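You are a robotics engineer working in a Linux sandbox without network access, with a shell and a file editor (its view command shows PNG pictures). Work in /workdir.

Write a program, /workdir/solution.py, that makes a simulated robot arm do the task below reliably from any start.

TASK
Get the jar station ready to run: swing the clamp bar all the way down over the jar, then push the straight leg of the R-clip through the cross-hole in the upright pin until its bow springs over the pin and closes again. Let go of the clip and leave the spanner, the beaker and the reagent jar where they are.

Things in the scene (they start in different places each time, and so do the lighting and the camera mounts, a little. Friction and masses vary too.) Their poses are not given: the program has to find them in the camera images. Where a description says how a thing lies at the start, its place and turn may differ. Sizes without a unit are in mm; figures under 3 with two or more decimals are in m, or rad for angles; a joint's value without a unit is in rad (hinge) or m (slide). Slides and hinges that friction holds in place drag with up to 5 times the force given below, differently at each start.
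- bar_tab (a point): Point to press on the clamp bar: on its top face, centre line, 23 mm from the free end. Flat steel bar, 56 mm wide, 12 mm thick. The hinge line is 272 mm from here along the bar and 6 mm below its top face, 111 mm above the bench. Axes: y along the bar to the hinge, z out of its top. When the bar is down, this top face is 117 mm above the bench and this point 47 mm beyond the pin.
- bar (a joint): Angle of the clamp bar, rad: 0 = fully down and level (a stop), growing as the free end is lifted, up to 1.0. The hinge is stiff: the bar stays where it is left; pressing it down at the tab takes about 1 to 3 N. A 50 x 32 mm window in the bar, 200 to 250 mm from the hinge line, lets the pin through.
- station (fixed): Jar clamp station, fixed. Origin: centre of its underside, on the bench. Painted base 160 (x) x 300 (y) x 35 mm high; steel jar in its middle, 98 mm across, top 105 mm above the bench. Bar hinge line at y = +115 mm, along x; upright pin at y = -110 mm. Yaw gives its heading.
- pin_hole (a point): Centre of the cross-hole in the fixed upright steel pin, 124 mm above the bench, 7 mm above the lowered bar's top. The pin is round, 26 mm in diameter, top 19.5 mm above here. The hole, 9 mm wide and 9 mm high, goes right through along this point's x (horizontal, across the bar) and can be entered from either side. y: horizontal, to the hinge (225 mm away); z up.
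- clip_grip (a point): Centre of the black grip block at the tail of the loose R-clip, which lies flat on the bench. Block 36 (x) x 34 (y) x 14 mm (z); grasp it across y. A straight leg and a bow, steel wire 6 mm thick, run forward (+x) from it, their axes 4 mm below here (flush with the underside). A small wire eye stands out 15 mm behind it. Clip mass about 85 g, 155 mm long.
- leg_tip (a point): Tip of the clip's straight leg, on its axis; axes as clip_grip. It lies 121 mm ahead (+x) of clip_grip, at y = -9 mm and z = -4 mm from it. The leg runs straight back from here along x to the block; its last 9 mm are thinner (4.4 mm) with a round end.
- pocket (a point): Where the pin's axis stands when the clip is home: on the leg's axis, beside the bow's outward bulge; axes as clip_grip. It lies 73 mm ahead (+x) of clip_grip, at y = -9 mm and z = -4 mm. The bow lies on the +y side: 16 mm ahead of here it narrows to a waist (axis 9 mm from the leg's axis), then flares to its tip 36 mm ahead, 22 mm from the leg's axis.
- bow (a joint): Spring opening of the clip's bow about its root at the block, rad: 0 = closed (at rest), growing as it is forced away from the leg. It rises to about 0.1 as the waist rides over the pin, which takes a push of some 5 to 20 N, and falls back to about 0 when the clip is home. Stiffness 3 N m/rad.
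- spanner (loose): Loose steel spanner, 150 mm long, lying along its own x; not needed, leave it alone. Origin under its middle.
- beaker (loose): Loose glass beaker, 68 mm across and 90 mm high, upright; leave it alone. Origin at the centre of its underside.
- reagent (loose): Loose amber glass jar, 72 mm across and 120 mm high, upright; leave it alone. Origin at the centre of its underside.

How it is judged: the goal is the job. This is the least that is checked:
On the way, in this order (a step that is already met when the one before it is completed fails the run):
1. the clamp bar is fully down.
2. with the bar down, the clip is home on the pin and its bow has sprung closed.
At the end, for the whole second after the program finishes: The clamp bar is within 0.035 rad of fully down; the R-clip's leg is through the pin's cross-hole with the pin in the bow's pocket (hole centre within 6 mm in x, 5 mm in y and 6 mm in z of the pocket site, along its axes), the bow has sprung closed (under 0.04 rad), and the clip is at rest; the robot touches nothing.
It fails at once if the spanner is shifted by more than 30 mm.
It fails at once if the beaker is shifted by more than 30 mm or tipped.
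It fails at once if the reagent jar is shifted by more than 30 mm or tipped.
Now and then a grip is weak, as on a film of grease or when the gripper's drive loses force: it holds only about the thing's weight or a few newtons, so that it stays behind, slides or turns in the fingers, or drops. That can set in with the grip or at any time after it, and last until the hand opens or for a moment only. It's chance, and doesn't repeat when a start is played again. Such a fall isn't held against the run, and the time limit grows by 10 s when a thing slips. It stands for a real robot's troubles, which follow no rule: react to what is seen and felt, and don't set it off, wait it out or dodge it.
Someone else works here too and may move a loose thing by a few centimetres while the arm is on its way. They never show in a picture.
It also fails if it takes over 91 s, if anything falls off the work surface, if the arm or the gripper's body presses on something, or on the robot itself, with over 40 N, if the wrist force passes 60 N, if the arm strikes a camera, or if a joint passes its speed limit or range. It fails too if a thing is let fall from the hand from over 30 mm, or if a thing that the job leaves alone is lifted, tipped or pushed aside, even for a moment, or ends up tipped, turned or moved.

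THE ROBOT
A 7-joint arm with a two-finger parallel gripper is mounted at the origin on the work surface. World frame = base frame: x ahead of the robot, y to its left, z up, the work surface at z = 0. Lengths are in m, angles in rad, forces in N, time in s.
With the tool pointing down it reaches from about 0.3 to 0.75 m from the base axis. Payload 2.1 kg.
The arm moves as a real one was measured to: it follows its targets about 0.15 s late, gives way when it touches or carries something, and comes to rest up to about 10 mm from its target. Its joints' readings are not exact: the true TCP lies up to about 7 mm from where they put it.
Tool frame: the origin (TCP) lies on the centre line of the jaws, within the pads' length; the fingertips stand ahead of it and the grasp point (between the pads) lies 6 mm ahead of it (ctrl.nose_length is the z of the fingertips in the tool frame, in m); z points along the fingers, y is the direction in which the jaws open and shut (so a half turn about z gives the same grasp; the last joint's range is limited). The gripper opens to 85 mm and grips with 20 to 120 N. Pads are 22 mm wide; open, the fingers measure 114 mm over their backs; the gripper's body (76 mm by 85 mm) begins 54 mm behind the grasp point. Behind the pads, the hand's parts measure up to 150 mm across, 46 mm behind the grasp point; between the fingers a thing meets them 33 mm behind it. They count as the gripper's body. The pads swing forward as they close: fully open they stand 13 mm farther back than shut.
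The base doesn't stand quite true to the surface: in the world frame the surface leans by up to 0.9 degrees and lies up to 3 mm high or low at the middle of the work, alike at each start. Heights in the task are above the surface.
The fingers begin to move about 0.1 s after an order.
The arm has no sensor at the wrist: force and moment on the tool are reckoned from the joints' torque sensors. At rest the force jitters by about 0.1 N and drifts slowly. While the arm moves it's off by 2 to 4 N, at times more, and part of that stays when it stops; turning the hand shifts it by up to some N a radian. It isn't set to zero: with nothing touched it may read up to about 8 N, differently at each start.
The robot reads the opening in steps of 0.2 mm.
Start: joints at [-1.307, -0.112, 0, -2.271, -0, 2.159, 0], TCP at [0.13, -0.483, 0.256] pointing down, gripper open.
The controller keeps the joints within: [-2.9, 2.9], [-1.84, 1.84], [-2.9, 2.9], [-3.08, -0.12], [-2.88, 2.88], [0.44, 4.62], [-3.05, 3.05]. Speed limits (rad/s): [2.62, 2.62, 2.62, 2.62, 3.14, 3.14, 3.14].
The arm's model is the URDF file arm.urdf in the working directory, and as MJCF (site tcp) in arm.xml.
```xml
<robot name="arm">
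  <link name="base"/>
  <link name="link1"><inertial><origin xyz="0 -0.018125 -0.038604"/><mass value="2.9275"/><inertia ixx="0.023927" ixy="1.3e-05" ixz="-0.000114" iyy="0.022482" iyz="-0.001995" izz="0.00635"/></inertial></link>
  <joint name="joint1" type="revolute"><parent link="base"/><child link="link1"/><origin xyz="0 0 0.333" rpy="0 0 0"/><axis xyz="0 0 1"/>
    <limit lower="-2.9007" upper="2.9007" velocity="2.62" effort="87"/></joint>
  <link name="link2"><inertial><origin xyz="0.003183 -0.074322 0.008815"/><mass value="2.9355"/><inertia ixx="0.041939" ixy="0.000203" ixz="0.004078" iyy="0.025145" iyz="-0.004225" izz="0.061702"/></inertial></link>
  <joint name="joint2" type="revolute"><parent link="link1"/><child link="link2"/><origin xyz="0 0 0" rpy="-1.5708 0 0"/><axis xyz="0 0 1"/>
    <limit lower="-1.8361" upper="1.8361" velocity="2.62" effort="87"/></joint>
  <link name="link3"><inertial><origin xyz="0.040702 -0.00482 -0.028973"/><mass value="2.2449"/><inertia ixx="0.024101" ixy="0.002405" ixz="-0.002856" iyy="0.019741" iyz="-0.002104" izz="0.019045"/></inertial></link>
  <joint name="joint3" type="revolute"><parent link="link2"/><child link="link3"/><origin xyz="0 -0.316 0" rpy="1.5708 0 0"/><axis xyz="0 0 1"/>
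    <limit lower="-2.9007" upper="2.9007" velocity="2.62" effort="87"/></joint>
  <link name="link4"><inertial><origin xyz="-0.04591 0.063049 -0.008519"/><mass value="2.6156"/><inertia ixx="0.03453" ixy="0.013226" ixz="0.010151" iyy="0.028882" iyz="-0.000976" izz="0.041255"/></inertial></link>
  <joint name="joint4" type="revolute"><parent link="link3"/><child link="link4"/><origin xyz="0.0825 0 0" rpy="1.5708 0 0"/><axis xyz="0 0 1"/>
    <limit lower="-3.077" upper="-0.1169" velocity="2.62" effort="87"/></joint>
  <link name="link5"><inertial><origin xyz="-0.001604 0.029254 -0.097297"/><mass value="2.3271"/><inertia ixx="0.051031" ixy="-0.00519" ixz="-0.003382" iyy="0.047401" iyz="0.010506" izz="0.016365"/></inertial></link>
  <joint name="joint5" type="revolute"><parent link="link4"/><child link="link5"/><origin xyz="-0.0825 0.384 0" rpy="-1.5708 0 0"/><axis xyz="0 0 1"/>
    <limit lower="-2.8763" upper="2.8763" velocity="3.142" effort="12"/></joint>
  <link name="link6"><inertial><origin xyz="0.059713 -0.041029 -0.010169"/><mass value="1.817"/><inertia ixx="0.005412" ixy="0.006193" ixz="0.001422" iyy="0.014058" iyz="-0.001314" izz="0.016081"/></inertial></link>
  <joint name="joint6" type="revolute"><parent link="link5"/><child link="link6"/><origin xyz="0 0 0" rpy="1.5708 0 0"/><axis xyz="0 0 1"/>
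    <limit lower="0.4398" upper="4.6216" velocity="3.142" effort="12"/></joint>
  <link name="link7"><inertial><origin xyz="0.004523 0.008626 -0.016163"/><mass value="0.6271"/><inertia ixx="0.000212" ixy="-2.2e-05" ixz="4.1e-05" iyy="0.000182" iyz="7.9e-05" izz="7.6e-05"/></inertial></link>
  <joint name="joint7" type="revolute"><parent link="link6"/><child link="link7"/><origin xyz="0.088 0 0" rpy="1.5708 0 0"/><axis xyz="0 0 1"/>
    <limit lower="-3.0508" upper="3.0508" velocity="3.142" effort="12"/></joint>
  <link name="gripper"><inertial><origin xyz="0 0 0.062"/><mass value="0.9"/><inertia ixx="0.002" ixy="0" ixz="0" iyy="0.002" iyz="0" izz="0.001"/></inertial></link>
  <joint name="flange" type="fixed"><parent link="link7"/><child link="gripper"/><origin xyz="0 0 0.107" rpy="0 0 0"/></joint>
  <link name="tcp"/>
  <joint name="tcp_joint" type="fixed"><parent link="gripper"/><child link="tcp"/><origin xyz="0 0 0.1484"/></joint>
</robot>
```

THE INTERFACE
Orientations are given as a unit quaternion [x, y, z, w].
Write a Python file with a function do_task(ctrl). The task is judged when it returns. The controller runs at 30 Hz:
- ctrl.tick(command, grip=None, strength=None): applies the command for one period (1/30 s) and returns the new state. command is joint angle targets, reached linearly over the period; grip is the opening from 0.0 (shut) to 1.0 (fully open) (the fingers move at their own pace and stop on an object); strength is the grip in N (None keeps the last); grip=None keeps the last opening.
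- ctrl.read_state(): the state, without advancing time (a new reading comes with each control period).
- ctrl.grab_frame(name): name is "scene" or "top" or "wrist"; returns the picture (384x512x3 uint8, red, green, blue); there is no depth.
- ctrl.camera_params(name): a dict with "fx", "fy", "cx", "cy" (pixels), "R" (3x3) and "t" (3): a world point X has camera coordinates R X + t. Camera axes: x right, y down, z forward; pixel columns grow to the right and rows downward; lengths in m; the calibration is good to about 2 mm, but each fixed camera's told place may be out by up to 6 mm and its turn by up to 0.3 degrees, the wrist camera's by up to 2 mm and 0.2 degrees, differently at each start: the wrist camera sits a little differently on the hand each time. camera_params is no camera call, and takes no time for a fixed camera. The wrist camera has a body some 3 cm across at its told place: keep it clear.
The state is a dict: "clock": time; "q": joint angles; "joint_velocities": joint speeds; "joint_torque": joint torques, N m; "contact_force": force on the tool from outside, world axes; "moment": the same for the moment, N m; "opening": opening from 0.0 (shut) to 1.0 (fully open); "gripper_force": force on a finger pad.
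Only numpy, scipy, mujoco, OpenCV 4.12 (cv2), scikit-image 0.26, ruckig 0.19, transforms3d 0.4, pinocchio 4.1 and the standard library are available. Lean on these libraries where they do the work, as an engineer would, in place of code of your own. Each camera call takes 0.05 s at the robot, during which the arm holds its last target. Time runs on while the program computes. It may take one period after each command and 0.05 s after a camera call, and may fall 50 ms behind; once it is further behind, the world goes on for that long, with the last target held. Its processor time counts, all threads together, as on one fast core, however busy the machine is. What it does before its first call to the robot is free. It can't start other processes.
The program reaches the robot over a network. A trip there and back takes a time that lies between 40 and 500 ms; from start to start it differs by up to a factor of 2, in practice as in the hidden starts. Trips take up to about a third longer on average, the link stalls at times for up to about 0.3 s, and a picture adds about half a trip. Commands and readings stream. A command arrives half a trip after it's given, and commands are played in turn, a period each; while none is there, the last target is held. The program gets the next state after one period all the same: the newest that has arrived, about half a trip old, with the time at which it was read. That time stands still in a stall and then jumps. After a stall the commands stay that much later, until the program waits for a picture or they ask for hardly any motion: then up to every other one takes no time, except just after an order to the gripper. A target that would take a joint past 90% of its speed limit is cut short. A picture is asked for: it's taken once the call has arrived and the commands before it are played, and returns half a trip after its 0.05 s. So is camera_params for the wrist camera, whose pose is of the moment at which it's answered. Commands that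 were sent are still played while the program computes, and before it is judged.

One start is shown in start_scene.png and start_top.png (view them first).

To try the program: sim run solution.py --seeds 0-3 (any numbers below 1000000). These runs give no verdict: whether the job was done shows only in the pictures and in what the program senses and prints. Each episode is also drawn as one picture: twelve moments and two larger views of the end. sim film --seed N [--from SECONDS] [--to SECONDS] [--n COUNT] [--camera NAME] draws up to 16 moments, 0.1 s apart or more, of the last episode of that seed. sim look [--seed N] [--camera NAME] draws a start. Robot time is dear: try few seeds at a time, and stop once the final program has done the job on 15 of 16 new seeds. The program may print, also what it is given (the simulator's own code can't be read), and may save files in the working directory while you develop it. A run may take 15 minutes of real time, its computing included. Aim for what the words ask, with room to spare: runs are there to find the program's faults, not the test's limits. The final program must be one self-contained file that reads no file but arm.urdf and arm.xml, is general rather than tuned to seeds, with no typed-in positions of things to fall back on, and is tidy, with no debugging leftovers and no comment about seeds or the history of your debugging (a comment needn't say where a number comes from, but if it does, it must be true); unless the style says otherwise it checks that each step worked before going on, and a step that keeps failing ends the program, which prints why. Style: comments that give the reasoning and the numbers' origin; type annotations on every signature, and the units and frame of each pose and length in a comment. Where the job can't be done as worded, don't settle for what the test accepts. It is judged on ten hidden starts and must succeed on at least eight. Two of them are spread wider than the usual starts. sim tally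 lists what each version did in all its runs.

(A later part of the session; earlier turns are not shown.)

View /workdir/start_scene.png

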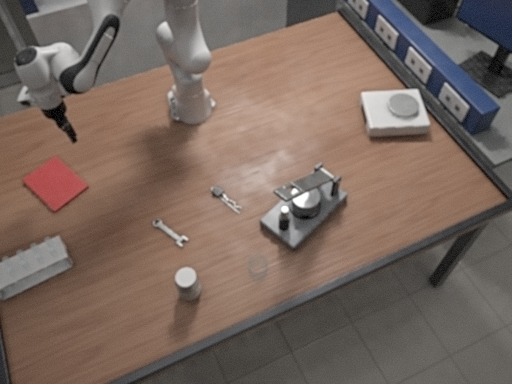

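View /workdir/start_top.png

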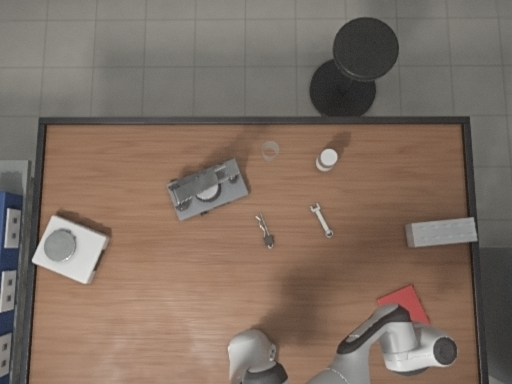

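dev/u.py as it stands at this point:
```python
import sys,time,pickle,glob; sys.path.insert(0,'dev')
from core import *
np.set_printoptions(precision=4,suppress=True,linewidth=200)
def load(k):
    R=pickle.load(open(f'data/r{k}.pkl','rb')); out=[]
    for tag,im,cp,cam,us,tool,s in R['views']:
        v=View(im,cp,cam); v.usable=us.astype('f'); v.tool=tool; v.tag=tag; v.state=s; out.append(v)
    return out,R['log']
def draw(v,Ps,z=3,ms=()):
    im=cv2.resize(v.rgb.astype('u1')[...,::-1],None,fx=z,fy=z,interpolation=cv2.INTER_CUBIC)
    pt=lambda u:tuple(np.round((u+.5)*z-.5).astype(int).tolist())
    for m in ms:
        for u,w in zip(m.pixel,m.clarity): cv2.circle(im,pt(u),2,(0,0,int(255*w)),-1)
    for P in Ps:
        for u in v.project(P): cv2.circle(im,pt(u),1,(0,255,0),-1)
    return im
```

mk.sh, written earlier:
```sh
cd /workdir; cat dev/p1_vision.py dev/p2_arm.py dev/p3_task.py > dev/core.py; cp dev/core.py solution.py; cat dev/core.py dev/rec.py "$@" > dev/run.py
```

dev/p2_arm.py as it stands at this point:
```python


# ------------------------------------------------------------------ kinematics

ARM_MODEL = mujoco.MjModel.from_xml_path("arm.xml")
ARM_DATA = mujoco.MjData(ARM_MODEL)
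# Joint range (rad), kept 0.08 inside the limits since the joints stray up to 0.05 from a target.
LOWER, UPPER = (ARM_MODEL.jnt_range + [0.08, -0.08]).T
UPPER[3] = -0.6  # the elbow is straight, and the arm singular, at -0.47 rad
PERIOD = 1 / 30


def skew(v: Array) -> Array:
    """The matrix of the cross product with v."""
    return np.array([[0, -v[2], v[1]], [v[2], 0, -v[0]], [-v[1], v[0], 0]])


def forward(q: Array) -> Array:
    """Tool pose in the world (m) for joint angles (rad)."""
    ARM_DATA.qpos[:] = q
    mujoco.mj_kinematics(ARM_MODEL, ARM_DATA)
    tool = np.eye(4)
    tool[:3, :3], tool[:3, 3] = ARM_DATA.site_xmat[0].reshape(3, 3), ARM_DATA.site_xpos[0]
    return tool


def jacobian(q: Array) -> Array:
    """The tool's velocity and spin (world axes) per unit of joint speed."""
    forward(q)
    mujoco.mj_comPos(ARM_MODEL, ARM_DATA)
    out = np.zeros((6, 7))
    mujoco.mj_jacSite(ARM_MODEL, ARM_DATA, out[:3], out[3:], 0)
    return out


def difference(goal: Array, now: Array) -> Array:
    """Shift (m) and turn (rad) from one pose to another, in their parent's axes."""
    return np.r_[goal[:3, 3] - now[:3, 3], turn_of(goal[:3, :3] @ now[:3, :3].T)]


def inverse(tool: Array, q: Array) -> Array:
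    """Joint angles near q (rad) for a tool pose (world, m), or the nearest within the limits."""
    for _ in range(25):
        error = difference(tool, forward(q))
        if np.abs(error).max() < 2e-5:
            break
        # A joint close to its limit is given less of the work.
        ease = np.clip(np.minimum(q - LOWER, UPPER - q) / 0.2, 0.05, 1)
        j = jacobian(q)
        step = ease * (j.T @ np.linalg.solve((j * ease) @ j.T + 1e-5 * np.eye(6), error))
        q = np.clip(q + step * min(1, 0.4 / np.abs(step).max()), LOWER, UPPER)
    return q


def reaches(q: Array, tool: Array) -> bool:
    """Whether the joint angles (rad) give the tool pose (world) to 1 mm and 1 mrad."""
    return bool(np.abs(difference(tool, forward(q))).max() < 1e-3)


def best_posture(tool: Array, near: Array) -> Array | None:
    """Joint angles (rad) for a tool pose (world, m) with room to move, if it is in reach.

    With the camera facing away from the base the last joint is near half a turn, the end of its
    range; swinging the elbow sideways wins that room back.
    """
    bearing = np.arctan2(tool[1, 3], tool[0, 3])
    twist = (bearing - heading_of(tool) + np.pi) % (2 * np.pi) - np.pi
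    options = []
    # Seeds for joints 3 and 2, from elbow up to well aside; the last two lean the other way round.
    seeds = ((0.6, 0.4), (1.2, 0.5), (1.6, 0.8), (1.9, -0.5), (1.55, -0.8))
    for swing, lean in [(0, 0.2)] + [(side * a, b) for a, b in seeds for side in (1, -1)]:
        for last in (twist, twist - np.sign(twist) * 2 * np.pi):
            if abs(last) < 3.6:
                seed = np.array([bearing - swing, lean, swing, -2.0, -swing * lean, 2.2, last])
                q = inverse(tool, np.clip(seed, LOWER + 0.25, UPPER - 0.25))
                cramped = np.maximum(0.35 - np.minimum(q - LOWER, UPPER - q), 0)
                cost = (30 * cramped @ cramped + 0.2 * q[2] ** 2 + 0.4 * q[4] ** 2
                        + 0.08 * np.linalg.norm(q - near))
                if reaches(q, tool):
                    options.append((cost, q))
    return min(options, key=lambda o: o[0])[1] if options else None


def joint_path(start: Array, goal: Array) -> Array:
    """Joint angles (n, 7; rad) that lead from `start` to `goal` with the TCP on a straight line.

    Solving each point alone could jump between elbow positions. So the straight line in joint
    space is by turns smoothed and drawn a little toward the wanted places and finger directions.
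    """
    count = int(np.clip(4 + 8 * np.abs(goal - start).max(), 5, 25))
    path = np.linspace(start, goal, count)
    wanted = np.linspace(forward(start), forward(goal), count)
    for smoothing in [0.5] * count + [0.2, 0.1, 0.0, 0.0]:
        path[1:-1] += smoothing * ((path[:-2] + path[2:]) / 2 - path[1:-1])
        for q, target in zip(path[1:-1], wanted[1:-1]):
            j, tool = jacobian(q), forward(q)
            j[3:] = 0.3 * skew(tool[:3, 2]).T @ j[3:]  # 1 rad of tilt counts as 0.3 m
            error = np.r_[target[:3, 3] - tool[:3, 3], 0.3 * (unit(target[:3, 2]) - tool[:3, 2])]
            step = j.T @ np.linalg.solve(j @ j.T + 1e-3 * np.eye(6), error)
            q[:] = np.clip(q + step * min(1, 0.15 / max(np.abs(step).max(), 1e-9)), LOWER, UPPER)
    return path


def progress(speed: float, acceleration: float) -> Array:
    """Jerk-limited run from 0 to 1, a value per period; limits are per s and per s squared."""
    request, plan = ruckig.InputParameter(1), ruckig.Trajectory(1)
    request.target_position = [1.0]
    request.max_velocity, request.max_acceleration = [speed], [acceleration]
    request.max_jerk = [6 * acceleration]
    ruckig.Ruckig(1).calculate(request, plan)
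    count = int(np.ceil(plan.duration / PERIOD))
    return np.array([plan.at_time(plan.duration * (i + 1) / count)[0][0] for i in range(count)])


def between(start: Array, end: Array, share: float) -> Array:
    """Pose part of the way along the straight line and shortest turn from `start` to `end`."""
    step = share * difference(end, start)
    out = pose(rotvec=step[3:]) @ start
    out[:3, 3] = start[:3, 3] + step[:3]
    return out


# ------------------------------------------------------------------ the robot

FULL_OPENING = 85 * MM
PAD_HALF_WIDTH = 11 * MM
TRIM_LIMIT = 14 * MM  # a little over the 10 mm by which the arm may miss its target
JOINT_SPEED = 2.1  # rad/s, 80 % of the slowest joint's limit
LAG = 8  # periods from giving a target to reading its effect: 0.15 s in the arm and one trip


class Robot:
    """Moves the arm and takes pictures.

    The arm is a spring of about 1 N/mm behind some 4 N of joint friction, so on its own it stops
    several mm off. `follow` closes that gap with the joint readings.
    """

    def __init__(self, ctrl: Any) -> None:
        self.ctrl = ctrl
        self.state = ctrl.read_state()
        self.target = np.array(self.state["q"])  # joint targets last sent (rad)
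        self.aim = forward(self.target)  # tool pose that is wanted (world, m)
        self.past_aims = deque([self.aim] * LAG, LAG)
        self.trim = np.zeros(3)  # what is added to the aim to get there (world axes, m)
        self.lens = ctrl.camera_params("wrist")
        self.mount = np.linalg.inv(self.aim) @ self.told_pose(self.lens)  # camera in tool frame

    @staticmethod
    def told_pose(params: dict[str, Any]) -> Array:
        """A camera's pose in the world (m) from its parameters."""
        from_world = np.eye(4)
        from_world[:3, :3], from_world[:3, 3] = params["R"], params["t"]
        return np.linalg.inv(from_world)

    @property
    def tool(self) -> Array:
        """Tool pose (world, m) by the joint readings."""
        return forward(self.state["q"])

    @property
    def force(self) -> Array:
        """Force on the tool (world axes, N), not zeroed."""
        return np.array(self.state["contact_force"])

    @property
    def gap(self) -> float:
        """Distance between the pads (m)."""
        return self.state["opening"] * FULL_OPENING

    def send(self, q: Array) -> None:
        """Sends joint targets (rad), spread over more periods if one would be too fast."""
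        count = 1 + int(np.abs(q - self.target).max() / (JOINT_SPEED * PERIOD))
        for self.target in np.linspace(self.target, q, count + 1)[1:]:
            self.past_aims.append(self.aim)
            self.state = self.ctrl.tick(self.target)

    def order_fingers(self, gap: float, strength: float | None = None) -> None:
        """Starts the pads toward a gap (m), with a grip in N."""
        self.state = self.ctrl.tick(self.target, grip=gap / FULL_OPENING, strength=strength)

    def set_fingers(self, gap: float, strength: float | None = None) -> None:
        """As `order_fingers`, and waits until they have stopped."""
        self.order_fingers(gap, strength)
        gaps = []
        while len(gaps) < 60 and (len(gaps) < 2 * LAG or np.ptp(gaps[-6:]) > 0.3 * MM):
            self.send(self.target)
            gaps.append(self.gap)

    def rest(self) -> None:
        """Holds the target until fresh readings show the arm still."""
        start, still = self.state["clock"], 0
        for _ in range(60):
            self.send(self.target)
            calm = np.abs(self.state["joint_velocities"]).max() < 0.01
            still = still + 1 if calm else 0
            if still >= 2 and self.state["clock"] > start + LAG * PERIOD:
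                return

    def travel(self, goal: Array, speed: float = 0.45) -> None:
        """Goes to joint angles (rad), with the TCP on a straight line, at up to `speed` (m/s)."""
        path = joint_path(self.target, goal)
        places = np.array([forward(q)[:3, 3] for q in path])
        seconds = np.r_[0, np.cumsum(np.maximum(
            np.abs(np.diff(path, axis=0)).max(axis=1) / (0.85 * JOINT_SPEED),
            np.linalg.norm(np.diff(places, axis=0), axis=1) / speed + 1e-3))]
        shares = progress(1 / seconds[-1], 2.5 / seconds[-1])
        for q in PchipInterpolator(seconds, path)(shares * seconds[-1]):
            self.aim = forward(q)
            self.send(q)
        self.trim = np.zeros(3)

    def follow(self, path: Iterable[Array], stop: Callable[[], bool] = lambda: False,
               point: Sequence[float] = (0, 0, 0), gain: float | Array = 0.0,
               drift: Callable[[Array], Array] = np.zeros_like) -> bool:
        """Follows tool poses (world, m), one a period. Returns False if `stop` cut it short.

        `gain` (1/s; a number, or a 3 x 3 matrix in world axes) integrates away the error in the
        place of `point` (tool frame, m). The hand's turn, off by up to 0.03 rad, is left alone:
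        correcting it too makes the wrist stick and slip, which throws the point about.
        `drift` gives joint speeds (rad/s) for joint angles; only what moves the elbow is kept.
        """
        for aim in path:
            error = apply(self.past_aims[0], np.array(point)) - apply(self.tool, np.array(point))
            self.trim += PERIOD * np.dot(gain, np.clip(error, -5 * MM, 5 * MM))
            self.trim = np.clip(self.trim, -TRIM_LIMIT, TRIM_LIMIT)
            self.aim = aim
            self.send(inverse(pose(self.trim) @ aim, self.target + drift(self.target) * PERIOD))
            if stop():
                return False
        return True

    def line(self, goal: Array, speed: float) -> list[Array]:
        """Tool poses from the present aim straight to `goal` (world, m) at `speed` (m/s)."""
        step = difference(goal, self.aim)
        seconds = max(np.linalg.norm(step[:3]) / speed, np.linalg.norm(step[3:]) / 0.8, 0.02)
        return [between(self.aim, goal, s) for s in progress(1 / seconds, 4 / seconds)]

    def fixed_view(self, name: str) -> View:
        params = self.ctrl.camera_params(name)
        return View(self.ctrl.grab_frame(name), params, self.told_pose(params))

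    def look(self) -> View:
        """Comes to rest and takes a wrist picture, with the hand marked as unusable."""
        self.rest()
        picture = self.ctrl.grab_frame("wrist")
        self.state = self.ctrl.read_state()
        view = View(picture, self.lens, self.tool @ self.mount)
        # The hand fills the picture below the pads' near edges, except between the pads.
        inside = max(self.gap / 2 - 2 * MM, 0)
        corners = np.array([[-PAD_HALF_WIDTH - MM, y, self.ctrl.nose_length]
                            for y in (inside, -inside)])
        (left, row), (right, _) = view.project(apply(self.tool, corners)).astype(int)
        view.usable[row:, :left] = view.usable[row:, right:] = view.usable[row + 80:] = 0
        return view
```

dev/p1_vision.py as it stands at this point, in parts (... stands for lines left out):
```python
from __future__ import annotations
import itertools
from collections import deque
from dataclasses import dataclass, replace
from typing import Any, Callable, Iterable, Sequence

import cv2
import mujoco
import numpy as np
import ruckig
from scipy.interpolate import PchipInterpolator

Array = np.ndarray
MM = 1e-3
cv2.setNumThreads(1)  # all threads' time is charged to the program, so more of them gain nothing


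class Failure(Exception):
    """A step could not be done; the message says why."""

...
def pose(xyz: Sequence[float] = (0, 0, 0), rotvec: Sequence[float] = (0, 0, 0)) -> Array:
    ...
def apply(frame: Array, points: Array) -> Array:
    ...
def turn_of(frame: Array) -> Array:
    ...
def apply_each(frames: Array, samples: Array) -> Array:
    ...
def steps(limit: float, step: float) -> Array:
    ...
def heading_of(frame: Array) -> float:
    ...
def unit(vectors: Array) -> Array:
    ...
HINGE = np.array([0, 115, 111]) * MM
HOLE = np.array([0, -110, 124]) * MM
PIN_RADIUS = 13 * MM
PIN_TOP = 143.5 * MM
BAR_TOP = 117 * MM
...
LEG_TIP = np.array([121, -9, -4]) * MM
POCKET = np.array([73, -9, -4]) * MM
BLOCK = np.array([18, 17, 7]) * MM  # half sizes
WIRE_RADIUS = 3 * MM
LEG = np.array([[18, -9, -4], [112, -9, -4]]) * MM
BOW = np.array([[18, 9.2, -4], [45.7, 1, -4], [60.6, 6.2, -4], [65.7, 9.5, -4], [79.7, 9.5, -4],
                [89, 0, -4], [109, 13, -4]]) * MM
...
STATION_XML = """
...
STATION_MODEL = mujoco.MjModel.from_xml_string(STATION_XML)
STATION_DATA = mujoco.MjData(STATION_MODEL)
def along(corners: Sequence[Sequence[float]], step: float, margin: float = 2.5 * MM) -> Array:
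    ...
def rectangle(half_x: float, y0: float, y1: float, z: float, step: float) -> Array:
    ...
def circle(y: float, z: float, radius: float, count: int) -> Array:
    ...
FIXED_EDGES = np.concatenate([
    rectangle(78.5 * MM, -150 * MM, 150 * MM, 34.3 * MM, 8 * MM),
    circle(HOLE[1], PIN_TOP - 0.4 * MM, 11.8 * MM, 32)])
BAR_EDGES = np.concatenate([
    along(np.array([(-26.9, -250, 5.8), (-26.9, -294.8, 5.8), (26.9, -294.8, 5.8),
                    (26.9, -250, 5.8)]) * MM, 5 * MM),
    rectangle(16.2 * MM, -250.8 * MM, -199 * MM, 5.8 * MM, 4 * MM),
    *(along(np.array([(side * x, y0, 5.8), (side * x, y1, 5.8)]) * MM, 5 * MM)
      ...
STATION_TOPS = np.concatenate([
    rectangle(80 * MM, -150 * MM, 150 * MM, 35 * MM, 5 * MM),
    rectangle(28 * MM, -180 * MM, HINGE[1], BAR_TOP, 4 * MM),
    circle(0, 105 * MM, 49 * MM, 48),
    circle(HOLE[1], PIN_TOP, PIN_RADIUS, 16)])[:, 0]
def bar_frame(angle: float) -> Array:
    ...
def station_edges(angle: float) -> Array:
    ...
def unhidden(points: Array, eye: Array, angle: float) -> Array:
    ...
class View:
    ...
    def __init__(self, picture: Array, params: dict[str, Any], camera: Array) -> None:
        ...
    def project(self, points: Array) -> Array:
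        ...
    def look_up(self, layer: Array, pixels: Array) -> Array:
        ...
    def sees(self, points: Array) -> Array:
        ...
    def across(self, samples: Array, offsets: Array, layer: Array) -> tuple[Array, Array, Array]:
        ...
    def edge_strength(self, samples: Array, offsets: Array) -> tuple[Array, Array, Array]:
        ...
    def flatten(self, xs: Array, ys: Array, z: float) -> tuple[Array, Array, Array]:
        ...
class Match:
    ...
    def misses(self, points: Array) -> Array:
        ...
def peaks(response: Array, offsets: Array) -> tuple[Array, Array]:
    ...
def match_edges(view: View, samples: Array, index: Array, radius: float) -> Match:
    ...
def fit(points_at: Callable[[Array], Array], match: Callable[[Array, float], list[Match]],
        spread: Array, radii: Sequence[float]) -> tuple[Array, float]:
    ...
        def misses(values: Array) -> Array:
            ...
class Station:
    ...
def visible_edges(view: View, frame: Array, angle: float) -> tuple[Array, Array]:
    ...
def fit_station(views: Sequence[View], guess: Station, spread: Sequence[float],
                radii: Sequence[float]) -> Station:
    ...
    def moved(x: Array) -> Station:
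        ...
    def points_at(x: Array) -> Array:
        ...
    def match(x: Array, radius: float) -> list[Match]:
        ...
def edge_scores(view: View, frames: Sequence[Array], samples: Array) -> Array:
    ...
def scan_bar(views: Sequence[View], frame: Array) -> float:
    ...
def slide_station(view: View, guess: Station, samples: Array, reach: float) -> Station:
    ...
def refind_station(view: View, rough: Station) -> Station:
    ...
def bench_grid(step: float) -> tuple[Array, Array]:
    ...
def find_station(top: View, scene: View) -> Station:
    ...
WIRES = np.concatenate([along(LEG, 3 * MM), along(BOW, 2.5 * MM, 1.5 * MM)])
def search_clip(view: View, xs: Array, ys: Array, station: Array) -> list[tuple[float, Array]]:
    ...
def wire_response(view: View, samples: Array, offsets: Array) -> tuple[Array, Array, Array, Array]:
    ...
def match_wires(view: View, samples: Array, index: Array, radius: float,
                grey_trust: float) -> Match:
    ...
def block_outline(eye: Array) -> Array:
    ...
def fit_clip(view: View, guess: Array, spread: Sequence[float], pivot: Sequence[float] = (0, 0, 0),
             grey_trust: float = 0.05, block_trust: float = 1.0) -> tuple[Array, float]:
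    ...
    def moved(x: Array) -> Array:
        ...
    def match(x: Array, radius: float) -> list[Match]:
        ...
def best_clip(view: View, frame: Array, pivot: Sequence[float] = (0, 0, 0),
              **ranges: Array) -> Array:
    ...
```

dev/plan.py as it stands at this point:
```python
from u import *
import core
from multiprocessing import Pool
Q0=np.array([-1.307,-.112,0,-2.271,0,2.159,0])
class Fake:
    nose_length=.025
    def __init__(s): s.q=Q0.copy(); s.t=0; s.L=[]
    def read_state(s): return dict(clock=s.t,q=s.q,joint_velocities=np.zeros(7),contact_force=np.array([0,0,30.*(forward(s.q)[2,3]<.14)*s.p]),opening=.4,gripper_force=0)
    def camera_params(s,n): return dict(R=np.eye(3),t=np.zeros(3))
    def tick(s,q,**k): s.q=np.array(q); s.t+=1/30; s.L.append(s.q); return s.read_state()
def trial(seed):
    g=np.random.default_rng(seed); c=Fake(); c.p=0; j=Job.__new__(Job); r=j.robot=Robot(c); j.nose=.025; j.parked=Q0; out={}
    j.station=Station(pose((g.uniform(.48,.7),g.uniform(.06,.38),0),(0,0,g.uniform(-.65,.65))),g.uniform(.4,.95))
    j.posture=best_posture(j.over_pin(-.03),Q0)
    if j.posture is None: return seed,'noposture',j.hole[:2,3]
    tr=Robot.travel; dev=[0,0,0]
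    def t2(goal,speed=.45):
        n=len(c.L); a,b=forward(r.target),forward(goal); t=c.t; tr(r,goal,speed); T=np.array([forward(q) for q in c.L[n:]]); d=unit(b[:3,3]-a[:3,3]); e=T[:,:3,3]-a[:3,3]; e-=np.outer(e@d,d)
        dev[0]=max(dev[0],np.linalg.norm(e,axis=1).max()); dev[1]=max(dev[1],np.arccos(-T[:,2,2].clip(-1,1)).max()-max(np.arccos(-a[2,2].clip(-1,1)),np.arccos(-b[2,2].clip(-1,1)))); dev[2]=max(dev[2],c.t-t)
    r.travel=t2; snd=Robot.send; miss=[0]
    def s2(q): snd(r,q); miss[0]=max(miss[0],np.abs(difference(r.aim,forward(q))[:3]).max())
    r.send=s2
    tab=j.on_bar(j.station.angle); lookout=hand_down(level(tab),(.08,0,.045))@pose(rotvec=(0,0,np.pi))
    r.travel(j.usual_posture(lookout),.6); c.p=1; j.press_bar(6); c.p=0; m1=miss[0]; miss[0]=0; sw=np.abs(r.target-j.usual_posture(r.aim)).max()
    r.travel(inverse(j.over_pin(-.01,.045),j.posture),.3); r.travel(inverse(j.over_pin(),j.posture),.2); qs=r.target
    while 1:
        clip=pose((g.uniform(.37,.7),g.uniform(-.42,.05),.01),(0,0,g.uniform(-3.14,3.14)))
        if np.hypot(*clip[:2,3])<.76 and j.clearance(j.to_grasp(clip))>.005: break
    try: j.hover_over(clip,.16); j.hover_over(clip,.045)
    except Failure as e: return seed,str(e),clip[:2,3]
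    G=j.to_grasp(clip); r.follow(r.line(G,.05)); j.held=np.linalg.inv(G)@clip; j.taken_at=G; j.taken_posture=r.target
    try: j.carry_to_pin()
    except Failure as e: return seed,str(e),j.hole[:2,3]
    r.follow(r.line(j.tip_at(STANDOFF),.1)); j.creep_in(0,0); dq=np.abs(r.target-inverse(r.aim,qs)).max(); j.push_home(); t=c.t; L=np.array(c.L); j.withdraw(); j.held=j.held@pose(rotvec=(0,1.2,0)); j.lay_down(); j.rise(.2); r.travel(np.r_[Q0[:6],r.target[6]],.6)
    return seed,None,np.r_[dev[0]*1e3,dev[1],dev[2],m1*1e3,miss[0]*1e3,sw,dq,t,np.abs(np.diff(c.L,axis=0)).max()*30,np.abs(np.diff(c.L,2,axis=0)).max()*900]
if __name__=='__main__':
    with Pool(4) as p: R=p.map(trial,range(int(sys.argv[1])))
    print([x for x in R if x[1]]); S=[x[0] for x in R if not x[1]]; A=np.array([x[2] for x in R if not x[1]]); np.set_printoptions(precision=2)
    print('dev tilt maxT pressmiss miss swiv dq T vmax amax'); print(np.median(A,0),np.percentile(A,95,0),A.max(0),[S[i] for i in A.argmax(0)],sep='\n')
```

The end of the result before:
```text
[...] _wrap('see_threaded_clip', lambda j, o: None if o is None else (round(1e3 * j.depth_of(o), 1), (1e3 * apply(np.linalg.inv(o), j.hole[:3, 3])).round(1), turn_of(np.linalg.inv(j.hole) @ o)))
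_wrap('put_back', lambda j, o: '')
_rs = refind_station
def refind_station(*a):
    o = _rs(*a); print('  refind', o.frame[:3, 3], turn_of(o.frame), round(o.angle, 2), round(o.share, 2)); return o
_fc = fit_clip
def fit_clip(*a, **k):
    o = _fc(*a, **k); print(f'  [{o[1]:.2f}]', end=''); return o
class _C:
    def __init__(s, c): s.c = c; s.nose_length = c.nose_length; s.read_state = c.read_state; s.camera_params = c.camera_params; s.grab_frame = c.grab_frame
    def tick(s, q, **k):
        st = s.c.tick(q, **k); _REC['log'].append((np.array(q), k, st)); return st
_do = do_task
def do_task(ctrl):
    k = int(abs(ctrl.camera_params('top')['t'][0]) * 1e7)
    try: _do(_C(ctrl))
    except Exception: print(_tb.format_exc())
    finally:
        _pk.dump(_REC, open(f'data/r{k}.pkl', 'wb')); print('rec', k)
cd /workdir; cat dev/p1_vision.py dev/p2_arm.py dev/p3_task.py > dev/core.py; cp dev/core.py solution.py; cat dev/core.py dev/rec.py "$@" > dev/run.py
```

```bash
cd /workdir && sed -n 275,318p dev/p3_task.py; nproc
cat > dev/pl2.py <<'E'
from plan import *
import plan
tr=Robot.travel
def t(r,goal,speed=.45):
    P=joint_path(r.target,goal); T=np.array([forward(q) for q in P]); a,b=T[0],T[-1]
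    d=unit(b[:3,3]-a[:3,3]); e=T[:,:3,3]-a[:3,3]; e-=np.outer(e@d,d)
    f=sys._getframe(2)
    print('  ',f.f_code.co_name,r.target.round(2),goal.round(2),'dev',round(1e3*np.linalg.norm(e,axis=1).max()),'tilt',np.arccos(-T[:,2,2].clip(-1,1)).max().round(2))
    tr(r,goal,speed)
Robot.travel=t
for s in sys.argv[1:]:
    print(s); print(trial(int(s)))
E
export OMP_NUM_THREADS=1; python dev/pl2.py 21 150 103 179 122 148 29
```

```text
                self.rise(0.2)
                robot.travel(np.r_[self.parked[:6], robot.target[6]], 0.6)
                robot.rest()
                self.sightings = self.sight_clip(robot.fixed_view(camera))
            while self.sightings:
                rough = self.sightings.pop(0)
                if best_posture(self.to_grasp(rough), robot.target) is not None:
                    self.hover_over(rough, 0.16)
                    clip = self.see_lying_clip(rough)
                    if clip is not None:
                        return clip
        raise Failure("the clip is nowhere to be seen within reach")

    def reach_clip(self) -> Array:
        """Brings the open hand just above the clip, following it if it is moved meanwhile."""
        clip = self.find_clip()
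        for _ in range(4):
            self.hover_over(clip, 45 * MM)
            seen = self.see_lying_clip(clip)
            if seen is None:
                self.sightings = [clip]
                clip = self.find_clip()
                continue
            step = difference(level(seen), level(clip))
            clip = seen
            if np.linalg.norm(step[:2]) < 8 * MM and abs(step[5]) < 0.1:
                return clip
        raise Failure("the clip doesn't stay in one place")

    def centre_on(self, tool: Array) -> None:
        """Goes to a tool pose (world, m) and stays until the fingertips are within 1.5 mm of it."""
        robot, tips = self.robot, np.array([0, 0, self.nose])
        robot.follow(robot.line(tool, 0.04), point=tips, gain=1.5)
        robot.follow([tool] * 75, lambda: bool(np.linalg.norm(
            (apply(robot.tool, tips) - apply(tool, tips))[:2]) < 1.5 * MM), tips, 2.2)

    def close_on(self, clip: Array) -> None:
        """Lowers the open hand round the block of a clip (world, m) and grips it."""
        robot = self.robot
        grasp, free = self.to_grasp(clip), robot.force
        # Off centre, one pad would push the clip askew, and friction would keep it so.
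        self.centre_on(backed(grasp, 18 * MM))
        if not robot.follow(robot.line(grasp, 0.02) + [grasp] * LAG,
                            lambda: (robot.force - free)[2] > 12, (0, 0, self.nose), 1.8):
4
21
   trial [-1.31 -0.11  0.   -2.27  0.    2.16  0.  ] [ 1.26  0.47 -1.26 -1.75  0.46  1.87  2.77] dev 0 tilt 0.0
   trial [ 0.85  0.82 -0.98 -1.49  0.71  1.93  2.71] [ 1.22  0.59 -1.14 -1.89  0.62  2.08  2.69] dev 0 tilt 0.01
   trial [ 1.22  0.59 -1.14 -1.89  0.62  2.08  2.69] [ 1.14  0.67 -1.05 -1.88  0.69  2.13  2.66] dev 0 tilt 0.0
   hover_over [ 1.17  0.62 -1.1  -1.86  0.64  2.07  2.69] [ 2.25  0.35 -1.96 -2.66 -0.05  2.86 -2.29] dev 0 tilt 0.48
   carry_to_pin [ 2.29  0.35 -2.   -2.66 -0.07  2.85 -2.28] [ 0.31 -0.14 -0.1  -2.7   0.12  3.04  2.97] dev 0 tilt 0.48
   lay_down [ 0.18 -0.48  0.03 -2.79  0.12  2.79  2.97] [ 0.85  0.22 -0.85 -2.08 -0.15  2.64 -2.49] dev 0 tilt 0.48
   trial [ 2.44  0.47 -2.11 -2.67  0.13  2.75 -2.42] [-1.31 -0.11  0.   -2.27  0.    2.16 -2.42] dev 11 tilt 0.48
(21, None, array([273.4611,   0.2089,   4.4667,   0.0199,   0.0169,   0.01  ,   0.5302,  30.6333,   2.0923,  56.5215]))
150
   trial [-1.31 -0.11  0.   -2.27  0.    2.16  0.  ] [-1.46  0.43  2.09 -2.13 -0.39  1.88 -2.74] dev 5 tilt 0.03
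   trial [-0.76  0.51  1.22 -2.05 -0.58  2.16 -2.66] [-1.15  0.31  1.66 -2.34 -0.4   2.27 -2.73] dev 0 tilt 0.01
   trial [-1.15  0.31  1.66 -2.34 -0.4   2.27 -2.73] [-0.81  0.31  1.3  -2.33 -0.44  2.37 -2.71] dev 0 tilt 0.0
   hover_over [-1.01  0.25  1.52 -2.31 -0.34  2.3  -2.78] [-0.13  0.26 -0.   -1.98 -0.    2.24  0.98] dev 0 tilt 0.0
   carry_to_pin [-0.13  0.25 -0.   -1.97 -0.    2.23  0.98] [-1.64  0.51  2.14 -2.61 -0.55  2.24 -2.58] dev 0 tilt 0.0
   lay_down [-1.62  0.68  2.23 -2.5  -0.57  1.98 -2.53] [-0.    0.01  0.04 -2.09 -0.    2.11  1.15] dev 0 tilt 0.0
   trial [-0.11  0.21 -0.01 -1.94  0.    2.16  0.97] [-1.31 -0.11  0.   -2.27  0.    2.16  0.97] dev 0 tilt 0.0
(150, None, array([210.1015,   0.9165,   3.7333,   0.02  ,   0.02  ,   0.1192,   0.1571,  30.0667,   2.0993,  45.5446]))
103
   trial [-1.31 -0.11  0.   -2.27  0.    2.16  0.  ] [ 0.32 -0.31 -0.06 -2.12 -0.02  1.8  -2.56] dev 0 tilt 0.0
   trial [ 0.05 -0.05 -0.08 -2.41 -0.01  2.36 -2.66] [ 0.18 -0.2  -0.01 -2.55 -0.    2.35 -2.56] dev 0 tilt 0.01
   trial [ 0.18 -0.2  -0.01 -2.55 -0.    2.35 -2.56] [ 0.18 -0.08 -0.02 -2.56 -0.    2.48 -2.57] dev 0 tilt 0.0
   hover_over [ 0.18 -0.16 -0.02 -2.53 -0.    2.37 -2.57] [-0.52  0.75 -0.   -1.2  -0.    1.95 -2.33] dev 0 tilt 0.0
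   carry_to_pin [-0.52  0.74 -0.   -1.19 -0.    1.93 -2.33] [ 0.25 -0.43  0.06 -2.76  0.03  2.34 -2.45] dev 0 tilt 0.0
   lay_down [ 0.38 -0.55 -0.08 -2.65 -0.05  2.1  -2.39] [-0.61  1.24  0.   -0.6  -0.    1.13 -2.43] dev 0 tilt 0.71
   trial [-0.52  0.73  0.01 -1.14 -0.    1.87 -2.33] [-1.31 -0.11  0.   -2.27  0.    2.16 -2.33] dev 0 tilt 0.0
(103, None, array([  0.5856,   0.0008,   2.1   ,   0.0199, 196.4406,   0.0077,   0.1594,  26.9   ,   2.0989, 124.5318]))
179
   trial [-1.31 -0.11  0.   -2.27  0.    2.16  0.  ] [ 0.71  0.6  -0.59 -1.23  0.32  1.74  2.7 ] dev 0 tilt 0.0
   trial [ 0.29  1.15  0.   -0.6  -0.    1.63  2.89] [ 0.76  0.65 -0.56 -1.46  0.36  2.01  2.68] dev 0 tilt 0.13
   trial [ 0.76  0.65 -0.56 -1.46  0.36  2.01  2.68] [ 0.74  0.74 -0.53 -1.44  0.4   2.07  2.67] dev 0 tilt 0.0
   hover_over [ 0.74  0.7  -0.55 -1.41  0.38  2.    2.68] [-0.52  0.58 -0.   -1.49 -0.    2.06 -2.54] dev 0 tilt 0.0
   carry_to_pin [-0.52  0.57 -0.   -1.48 -0.    2.05 -2.54] [ 0.88  0.38 -0.64 -1.88  0.28  2.18  2.65] dev 0 tilt 0.0
   lay_down [ 1.06  0.34 -0.86 -1.79  0.28  2.    2.65] [-0.6   0.98  0.   -0.6  -0.    1.52 -2.62] dev 0 tilt 0.06
   trial [-0.53  0.55  0.01 -1.44 -0.01  1.99 -2.54] [-1.31 -0.11  0.   -2.27  0.    2.16 -2.54] dev 0 tilt 0.0
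(179, None, array([ 1.1711,  0.0011,  3.5667, 51.7171,  0.0198,  0.0032,  0.1375, 28.5   ,  1.8728, 37.4919]))
122
   trial [-1.31 -0.11  0.   -2.27  0.    2.16  0.  ] [-1.43  0.23  1.55 -1.94 -0.25  1.94 -2.76] dev 0 tilt 0.0
   trial [-0.96  0.64  1.05 -1.81 -0.63  2.07 -2.58] [-1.13  0.44  1.25 -2.09 -0.52  2.17 -2.57] dev 0 tilt 0.01
   trial [-1.13  0.44  1.25 -2.09 -0.52  2.17 -2.57] [-1.    0.53  1.12 -2.08 -0.62  2.23 -2.52] dev 0 tilt 0.0
   hover_over [-1.07  0.48  1.2  -2.06 -0.55  2.17 -2.56] [-0.28  0.45 -0.   -1.69 -0.    2.14  1.15] dev 0 tilt 0.0
   carry_to_pin [-0.28  0.44 -0.   -1.69  0.    2.13  1.15] [-1.82  0.25  1.92 -2.41 -0.31  2.3  -2.66] dev 0 tilt 0.0
   lay_down [-2.72  0.2   2.82 -2.33 -0.08  2.13 -2.83] [-0.14  0.26  0.03 -1.77 -0.01  2.02  1.32] dev 0 tilt 0.0
   trial [-0.27  0.41 -0.01 -1.65  0.    2.06  1.15] [-1.31 -0.11  0.   -2.27  0.    2.16  1.15] dev 0 tilt 0.0
(122, None, array([ 4.6254,  0.0101,  2.9   ,  0.02  ,  6.2486,  0.0091,  1.6379, 27.9   ,  1.8941, 26.8237]))
148
   trial [-1.31 -0.11  0.   -2.27  0.    2.16  0.  ] [ 1.57  0.27 -1.46 -1.76  0.27  1.78  2.82] dev 0 tilt 0.0
   trial [ 0.92  0.74 -1.01 -1.63  0.68  1.99  2.64] [ 1.3   0.51 -1.21 -2.02  0.57  2.13  2.65] dev 0 tilt 0.01
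   trial [ 1.3   0.51 -1.21 -2.02  0.57  2.13  2.65] [ 1.2   0.59 -1.09 -2.    0.66  2.19  2.6 ] dev 0 tilt 0.0
   hover_over [ 1.25  0.54 -1.16 -1.98  0.59  2.13  2.64] [ 0.05 -0.02 -0.   -2.36 -0.    2.34  0.93] dev 0 tilt 0.0
   carry_to_pin [ 0.05 -0.03 -0.   -2.35 -0.    2.32  0.93] [ 1.87  0.27 -1.71 -2.35  0.36  2.28  2.75] dev 0 tilt 0.0
   lay_down [ 1.98  0.48 -1.91 -2.25  0.5   2.02  2.63] [ 0.18 -0.3   0.07 -2.44  0.02  2.14  1.11] dev 0 tilt 0.0
   trial [ 0.07 -0.08 -0.02 -2.32 -0.    2.24  0.93] [-1.31 -0.11  0.   -2.27  0.    2.16  0.93] dev 0 tilt 0.0
(148, None, array([87.8239,  0.2557,  2.3667,  0.02  ,  0.0196,  0.0165,  0.0257, 26.7667,  2.1   , 39.253 ]))
29
   trial [-1.31 -0.11  0.   -2.27  0.    2.16  0.  ] [ 0.98 -0.51 -0.62 -2.36 -0.31  1.92 -2.64] dev 0 tilt 0.0
   trial [ 0.49 -0.02 -0.36 -2.36 -0.01  2.35 -2.94] [ 0.97 -0.3  -0.69 -2.57 -0.26  2.33 -2.69] dev 0 tilt 0.01
   trial [ 0.97 -0.3  -0.69 -2.57 -0.26  2.33 -2.69] [ 1.02 -0.14 -0.76 -2.59 -0.16  2.47 -2.77] dev 0 tilt 0.0
   hover_over [ 0.99 -0.24 -0.72 -2.55 -0.23  2.35 -2.72] [ 0.31  0.49 -1.18 -2.03  0.55  2.15  2.66] dev 0 tilt 0.0
   carry_to_pin [ 0.32  0.48 -1.19 -2.02  0.54  2.14  2.66] [ 0.9  -0.6  -0.59 -2.82 -0.42  2.25 -2.5 ] dev 0 tilt 0.0
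   lay_down [ 1.   -0.77 -0.6  -2.69 -0.45  1.98 -2.44] [-0.05  0.69 -0.99 -1.43  0.58  1.81  2.73] dev 0 tilt 0.0
   trial [ 0.35  0.42 -1.23 -2.    0.47  2.1   2.71] [-1.31 -0.11  0.   -2.27  0.    2.16  2.71] dev 0 tilt 0.0
(29, None, array([ 0.4062,  0.0009,  3.6   ,  0.0199,  0.0195,  0.4687,  0.1944, 29.5   ,  2.0777, 50.7187]))
```

```bash
cd /workdir && cat > dev/pl3.py <<'E'
from u import *
np.set_printoptions(precision=2,suppress=True)
for a,b in [([-1.01,0.25,1.52,-2.31,-0.34,2.3,-2.78],[-0.13,0.26,-0.,-1.98,-0.,2.24,0.98]),([-0.13,0.25,-0.,-1.97,-0.,2.23,0.98],[-1.64,0.51,2.14,-2.61,-0.55,2.24,-2.58]),([-1.307,-.112,0,-2.271,0,2.159,0],[-1.46,0.43,2.09,-2.13,-0.39,1.88,-2.74]),([0.05,-0.03,-0.,-2.35,-0.,2.32,0.93],[1.87,0.27,-1.71,-2.35,0.36,2.28,2.75])]:
    print(joint_path(np.array(a),np.array(b)))
E
python dev/pl3.py
```

```text
[[-1.01  0.25  1.52 -2.31 -0.34  2.3  -2.78]
 [-1.04  0.2   1.51 -2.32 -0.27  2.31 -2.62]
 [-1.06  0.15  1.5  -2.32 -0.2   2.33 -2.47]
 [-1.05  0.1   1.46 -2.32 -0.14  2.33 -2.31]
 [-1.02  0.07  1.4  -2.32 -0.1   2.34 -2.15]
 [-0.97  0.06  1.32 -2.32 -0.08  2.34 -2.  ]
 [-0.92  0.06  1.24 -2.31 -0.08  2.33 -1.84]
 [-0.87  0.06  1.16 -2.31 -0.08  2.33 -1.68]
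 [-0.82  0.06  1.09 -2.3  -0.08  2.33 -1.53]
 [-0.77  0.07  1.01 -2.29 -0.08  2.33 -1.37]
 [-0.72  0.08  0.93 -2.28 -0.08  2.32 -1.21]
 [-0.67  0.08  0.86 -2.27 -0.09  2.32 -1.06]
 [-0.63  0.09  0.79 -2.25 -0.09  2.32 -0.9 ]
 [-0.58  0.1   0.72 -2.24 -0.09  2.31 -0.74]
 [-0.54  0.11  0.65 -2.22 -0.09  2.31 -0.59]
 [-0.5   0.12  0.58 -2.2  -0.09  2.3  -0.43]
 [-0.45  0.13  0.51 -2.18 -0.09  2.3  -0.27]
 [-0.41  0.14  0.45 -2.16 -0.08  2.29 -0.12]
 [-0.37  0.16  0.38 -2.14 -0.08  2.29  0.04]
 [-0.33  0.17  0.32 -2.12 -0.07  2.28  0.2 ]
 [-0.29  0.19  0.25 -2.09 -0.06  2.27  0.35]
 [-0.25  0.2   0.19 -2.07 -0.05  2.27  0.51]
 [-0.21  0.22  0.12 -2.04 -0.03  2.26  0.67]
 [-0.17  0.24  0.06 -2.01 -0.02  2.25  0.82]
 [-0.13  0.26 -0.   -1.98 -0.    2.24  0.98]]
[[-0.13  0.25  0.   -1.97 -0.    2.23  0.98]
 [-0.2   0.22  0.09 -2.02 -0.03  2.24  0.83]
 [-0.27  0.19  0.18 -2.06 -0.04  2.26  0.68]
 [-0.34  0.16  0.27 -2.1  -0.06  2.27  0.53]
 [-0.42  0.14  0.37 -2.14 -0.07  2.28  0.39]
 [-0.5   0.11  0.47 -2.18 -0.07  2.29  0.24]
 [-0.58  0.09  0.57 -2.22 -0.06  2.3   0.09]
 [-0.66  0.06  0.67 -2.25 -0.05  2.3  -0.06]
 [-0.74  0.03  0.77 -2.29 -0.03  2.31 -0.21]
 [-0.83 -0.01  0.88 -2.32  0.01  2.32 -0.36]
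 [-0.92 -0.06  0.99 -2.35  0.07  2.32 -0.5 ]
 [-1.   -0.12  1.1  -2.38  0.15  2.32 -0.65]
 [-1.07 -0.22  1.19 -2.4   0.27  2.31 -0.8 ]
 [-1.08 -0.3   1.23 -2.42  0.38  2.29 -0.95]
 [-1.75  0.34  1.94 -2.45 -0.42  2.28 -1.1 ]
 [-1.74  0.38  1.96 -2.47 -0.46  2.27 -1.25]
 [-1.72  0.42  1.97 -2.49 -0.5   2.25 -1.39]
 [-1.71  0.45  1.98 -2.51 -0.53  2.24 -1.54]
 [-1.69  0.48  2.   -2.52 -0.56  2.23 -1.69]
 [-1.68  0.5   2.02 -2.54 -0.57  2.23 -1.84]
 [-1.67  0.51  2.04 -2.56 -0.58  2.23 -1.99]
 [-1.66  0.52  2.06 -2.57 -0.58  2.23 -2.13]
 [-1.65  0.52  2.08 -2.59 -0.57  2.23 -2.28]
 [-1.65  0.52  2.11 -2.6  -0.56  2.23 -2.43]
 [-1.64  0.51  2.14 -2.61 -0.55  2.24 -2.58]]
[[-1.31 -0.11  0.   -2.27  0.    2.16  0.  ]
 [-1.33 -0.19  0.06 -2.35  0.01  2.16 -0.11]
 [-1.34 -0.27  0.12 -2.42  0.04  2.15 -0.23]
 [-1.35 -0.35  0.18 -2.48  0.07  2.14 -0.34]
 [-1.36 -0.43  0.24 -2.54  0.11  2.11 -0.46]
 [-1.35 -0.51  0.29 -2.58  0.16  2.09 -0.57]
 [-1.34 -0.59  0.34 -2.63  0.21  2.05 -0.69]
 [-1.32 -0.67  0.39 -2.66  0.27  2.02 -0.8 ]
 [-1.29 -0.74  0.44 -2.68  0.32  1.97 -0.91]
 [-1.26 -0.81  0.48 -2.7   0.37  1.93 -1.03]
 [-1.22 -0.87  0.52 -2.71  0.41  1.88 -1.14]
 [-1.17 -0.92  0.56 -2.71  0.46  1.84 -1.26]
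 [-1.13 -0.96  0.6  -2.7   0.5   1.8  -1.37]
 [-1.09 -0.99  0.64 -2.69  0.54  1.77 -1.48]
 [-1.06 -1.01  0.69 -2.66  0.58  1.74 -1.6 ]
 [-1.01 -1.02  0.71 -2.62  0.6   1.7  -1.71]
 [-2.21  0.99  2.39 -2.58 -0.6   1.68 -1.83]
 [-2.12  0.94  2.38 -2.56 -0.6   1.74 -1.94]
 [-2.03  0.88  2.37 -2.52 -0.58  1.77 -2.05]
 [-1.94  0.82  2.34 -2.47 -0.56  1.79 -2.17]
 [-1.85  0.75  2.31 -2.41 -0.54  1.81 -2.28]
 [-1.76  0.68  2.27 -2.35 -0.52  1.83 -2.4 ]
 [-1.66  0.6   2.22 -2.28 -0.49  1.85 -2.51]
 [-1.56  0.52  2.16 -2.21 -0.45  1.87 -2.63]
 [-1.46  0.43  2.09 -2.13 -0.39  1.88 -2.74]]
[[ 0.05 -0.03 -0.   -2.35  0.    2.32  0.93]
 [ 0.16 -0.03 -0.1  -2.35 -0.    2.32  1.04]
 [ 0.27 -0.03 -0.2  -2.35 -0.01  2.32  1.14]
 [ 0.38 -0.03 -0.31 -2.35 -0.01  2.32  1.25]
 [ 0.49 -0.04 -0.41 -2.36 -0.02  2.32  1.36]
 [ 0.6  -0.04 -0.51 -2.36 -0.03  2.32  1.47]
 [ 0.72 -0.04 -0.62 -2.36 -0.03  2.32  1.57]
 [ 0.83 -0.05 -0.73 -2.36 -0.04  2.32  1.68]
 [ 0.95 -0.05 -0.84 -2.36 -0.05  2.32  1.79]
 [ 1.07 -0.06 -0.95 -2.36 -0.07  2.32  1.89]
 [ 1.19 -0.08 -1.07 -2.36 -0.09  2.32  2.  ]
 [ 1.31 -0.1  -1.18 -2.36 -0.12  2.32  2.11]
 [ 1.43 -0.13 -1.28 -2.36 -0.17  2.31  2.21]
 [ 1.51 -0.17 -1.35 -2.36 -0.22  2.31  2.32]
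 [ 1.92  0.18 -1.77 -2.36  0.25  2.3   2.43]
 [ 1.9   0.21 -1.75 -2.35  0.28  2.3   2.54]
 [ 1.89  0.24 -1.73 -2.35  0.32  2.29  2.64]
 [ 1.87  0.27 -1.71 -2.35  0.36  2.28  2.75]]
```

```bash
cd /workdir && cat > /tmp/e.py <<'E'
import re
p='dev/p2_arm.py'; s=open(p).read()
a=s.index('def joint_path'); b=s.index('def progress')
s=s[:a]+'''def joint_path(start: Array, goal: Array) -> Array:
    """Joint angles (n, 7; rad) from `start` to `goal` that keep the TCP near a straight line.

    Solving each point alone could jump between elbow positions, so all are solved together, as a
    trade between short joint steps and the tool's errors. Height and tilt count ten times as much
    as a sideways bulge, which hits nothing while the hand is above everything.
    """
    count = int(np.clip(4 + 5 * np.abs(goal - start).max(), 5, 18))
    wanted = np.linspace(forward(start), forward(goal), count)[1:-1]
    weights = np.array([4, 4, 40, 12, 12, 12])  # per m of place, then per rad of tilt
    strides = np.kron(np.diff(np.eye(count), axis=0)[:, 1:-1], np.eye(7))

    def whole(x: Array) -> Array:
        return np.vstack([start, x.reshape(-1, 7), goal])

    def errors(x: Array) -> Array:
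        tools = np.array([forward(q) for q in x.reshape(-1, 7)])
        off = np.c_[tools[:, :3, 3] - wanted[:, :3, 3], tools[:, :3, 2] - unit(wanted[:, :3, 2])]
        return np.r_[np.diff(whole(x), axis=0).ravel(), (weights * off).ravel()]

    def slopes(x: Array) -> Array:
        blocks = [weights[:, None] * block_diag(np.eye(3), skew(-forward(q)[:3, 2])) @ jacobian(q)
                  for q in x.reshape(-1, 7)]
        return np.vstack([strides, block_diag(*blocks)])

    bounds = np.tile([LOWER - 0.01, UPPER + 0.01], count - 2)
    return whole(least_squares(errors, np.linspace(start, goal, count)[1:-1].ravel(), slopes,
                               bounds, ftol=1e-2, max_nfev=20).x)


'''+s[b:]
s=s.replace('''                cost = (30 * cramped @ cramped + 0.2 * q[2] ** 2 + 0.4 * q[4] ** 2
                        + 0.08 * np.linalg.norm(q - near))''','''                # The arm is singular where joint 2 is at 0 and joint 3 at a quarter turn.
                stiff = max(0.55 - np.hypot(q[1], 0.4 * max(np.pi / 2 - abs(q[2]), 0)), 0)
                cost = (30 * cramped @ cramped + 10 * stiff ** 2 + 0.2 * q[2] ** 2
                        + 0.4 * q[4] ** 2 + 0.08 * np.linalg.norm(q - near))''')
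s=s.replace("with the TCP on a straight line, at up to","with the TCP near a straight line, at up to")
open(p,'w').write(s)
p='dev/p1_vision.py'; s=open(p).read()
s=s.replace("import PchipInterpolator\n","import PchipInterpolator\nfrom scipy.linalg import block_diag\nfrom scipy.optimize import least_squares\n")
open(p,'w').write(s)
p='dev/plan.py'; s=open(p).read()
s=s.replace("dev=[0,0,0]","dev=[0,0,0,0,0]").replace("n=len(c.L); a,b=","import time; t0=time.process_time(); joint_path(r.target,goal); dev[4]=max(dev[4],time.process_time()-t0); n=len(c.L); a,b=")
s=s.replace("dev[2]=max(dev[2],c.t-t)","dev[2]=max(dev[2],c.t-t); dev[3]=max(dev[3],min(a[2,3],b[2,3])-T[:,2,3].min())")
s=s.replace("np.r_[dev[0]*1e3,","np.r_[dev[0]*1e3,dev[3]*1e3,dev[4],").replace("'dev tilt","'dev dip cpu tilt")
open(p,'w').write(s)
E
python /tmp/e.py; sh dev/mk.sh; export OMP_NUM_THREADS=1; time python dev/plan.py 200
```

```text
[(166, 'the clip is out of reach', array([ 0.681 , -0.1038]))]
dev dip cpu tilt maxT pressmiss miss swiv dq T vmax amax
[15.27  0.06  0.09  0.    2.23  0.02  0.02  0.01  0.15 26.87  1.78  5.69]
[98.06  2.56  0.22  0.01  3.44  0.02  1.86  0.12  0.27 29.7   1.95 30.08]
[203.58  11.23   0.28   0.03   3.7   51.72 197.65   0.47   1.85  30.53   2.1  125.22]
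[21, 112, 132, 112, 120, 179, 103, 29, 44, 163, 22, 184]

real	1m57.619s
user	6m32.564s
sys	0m1.268s
```

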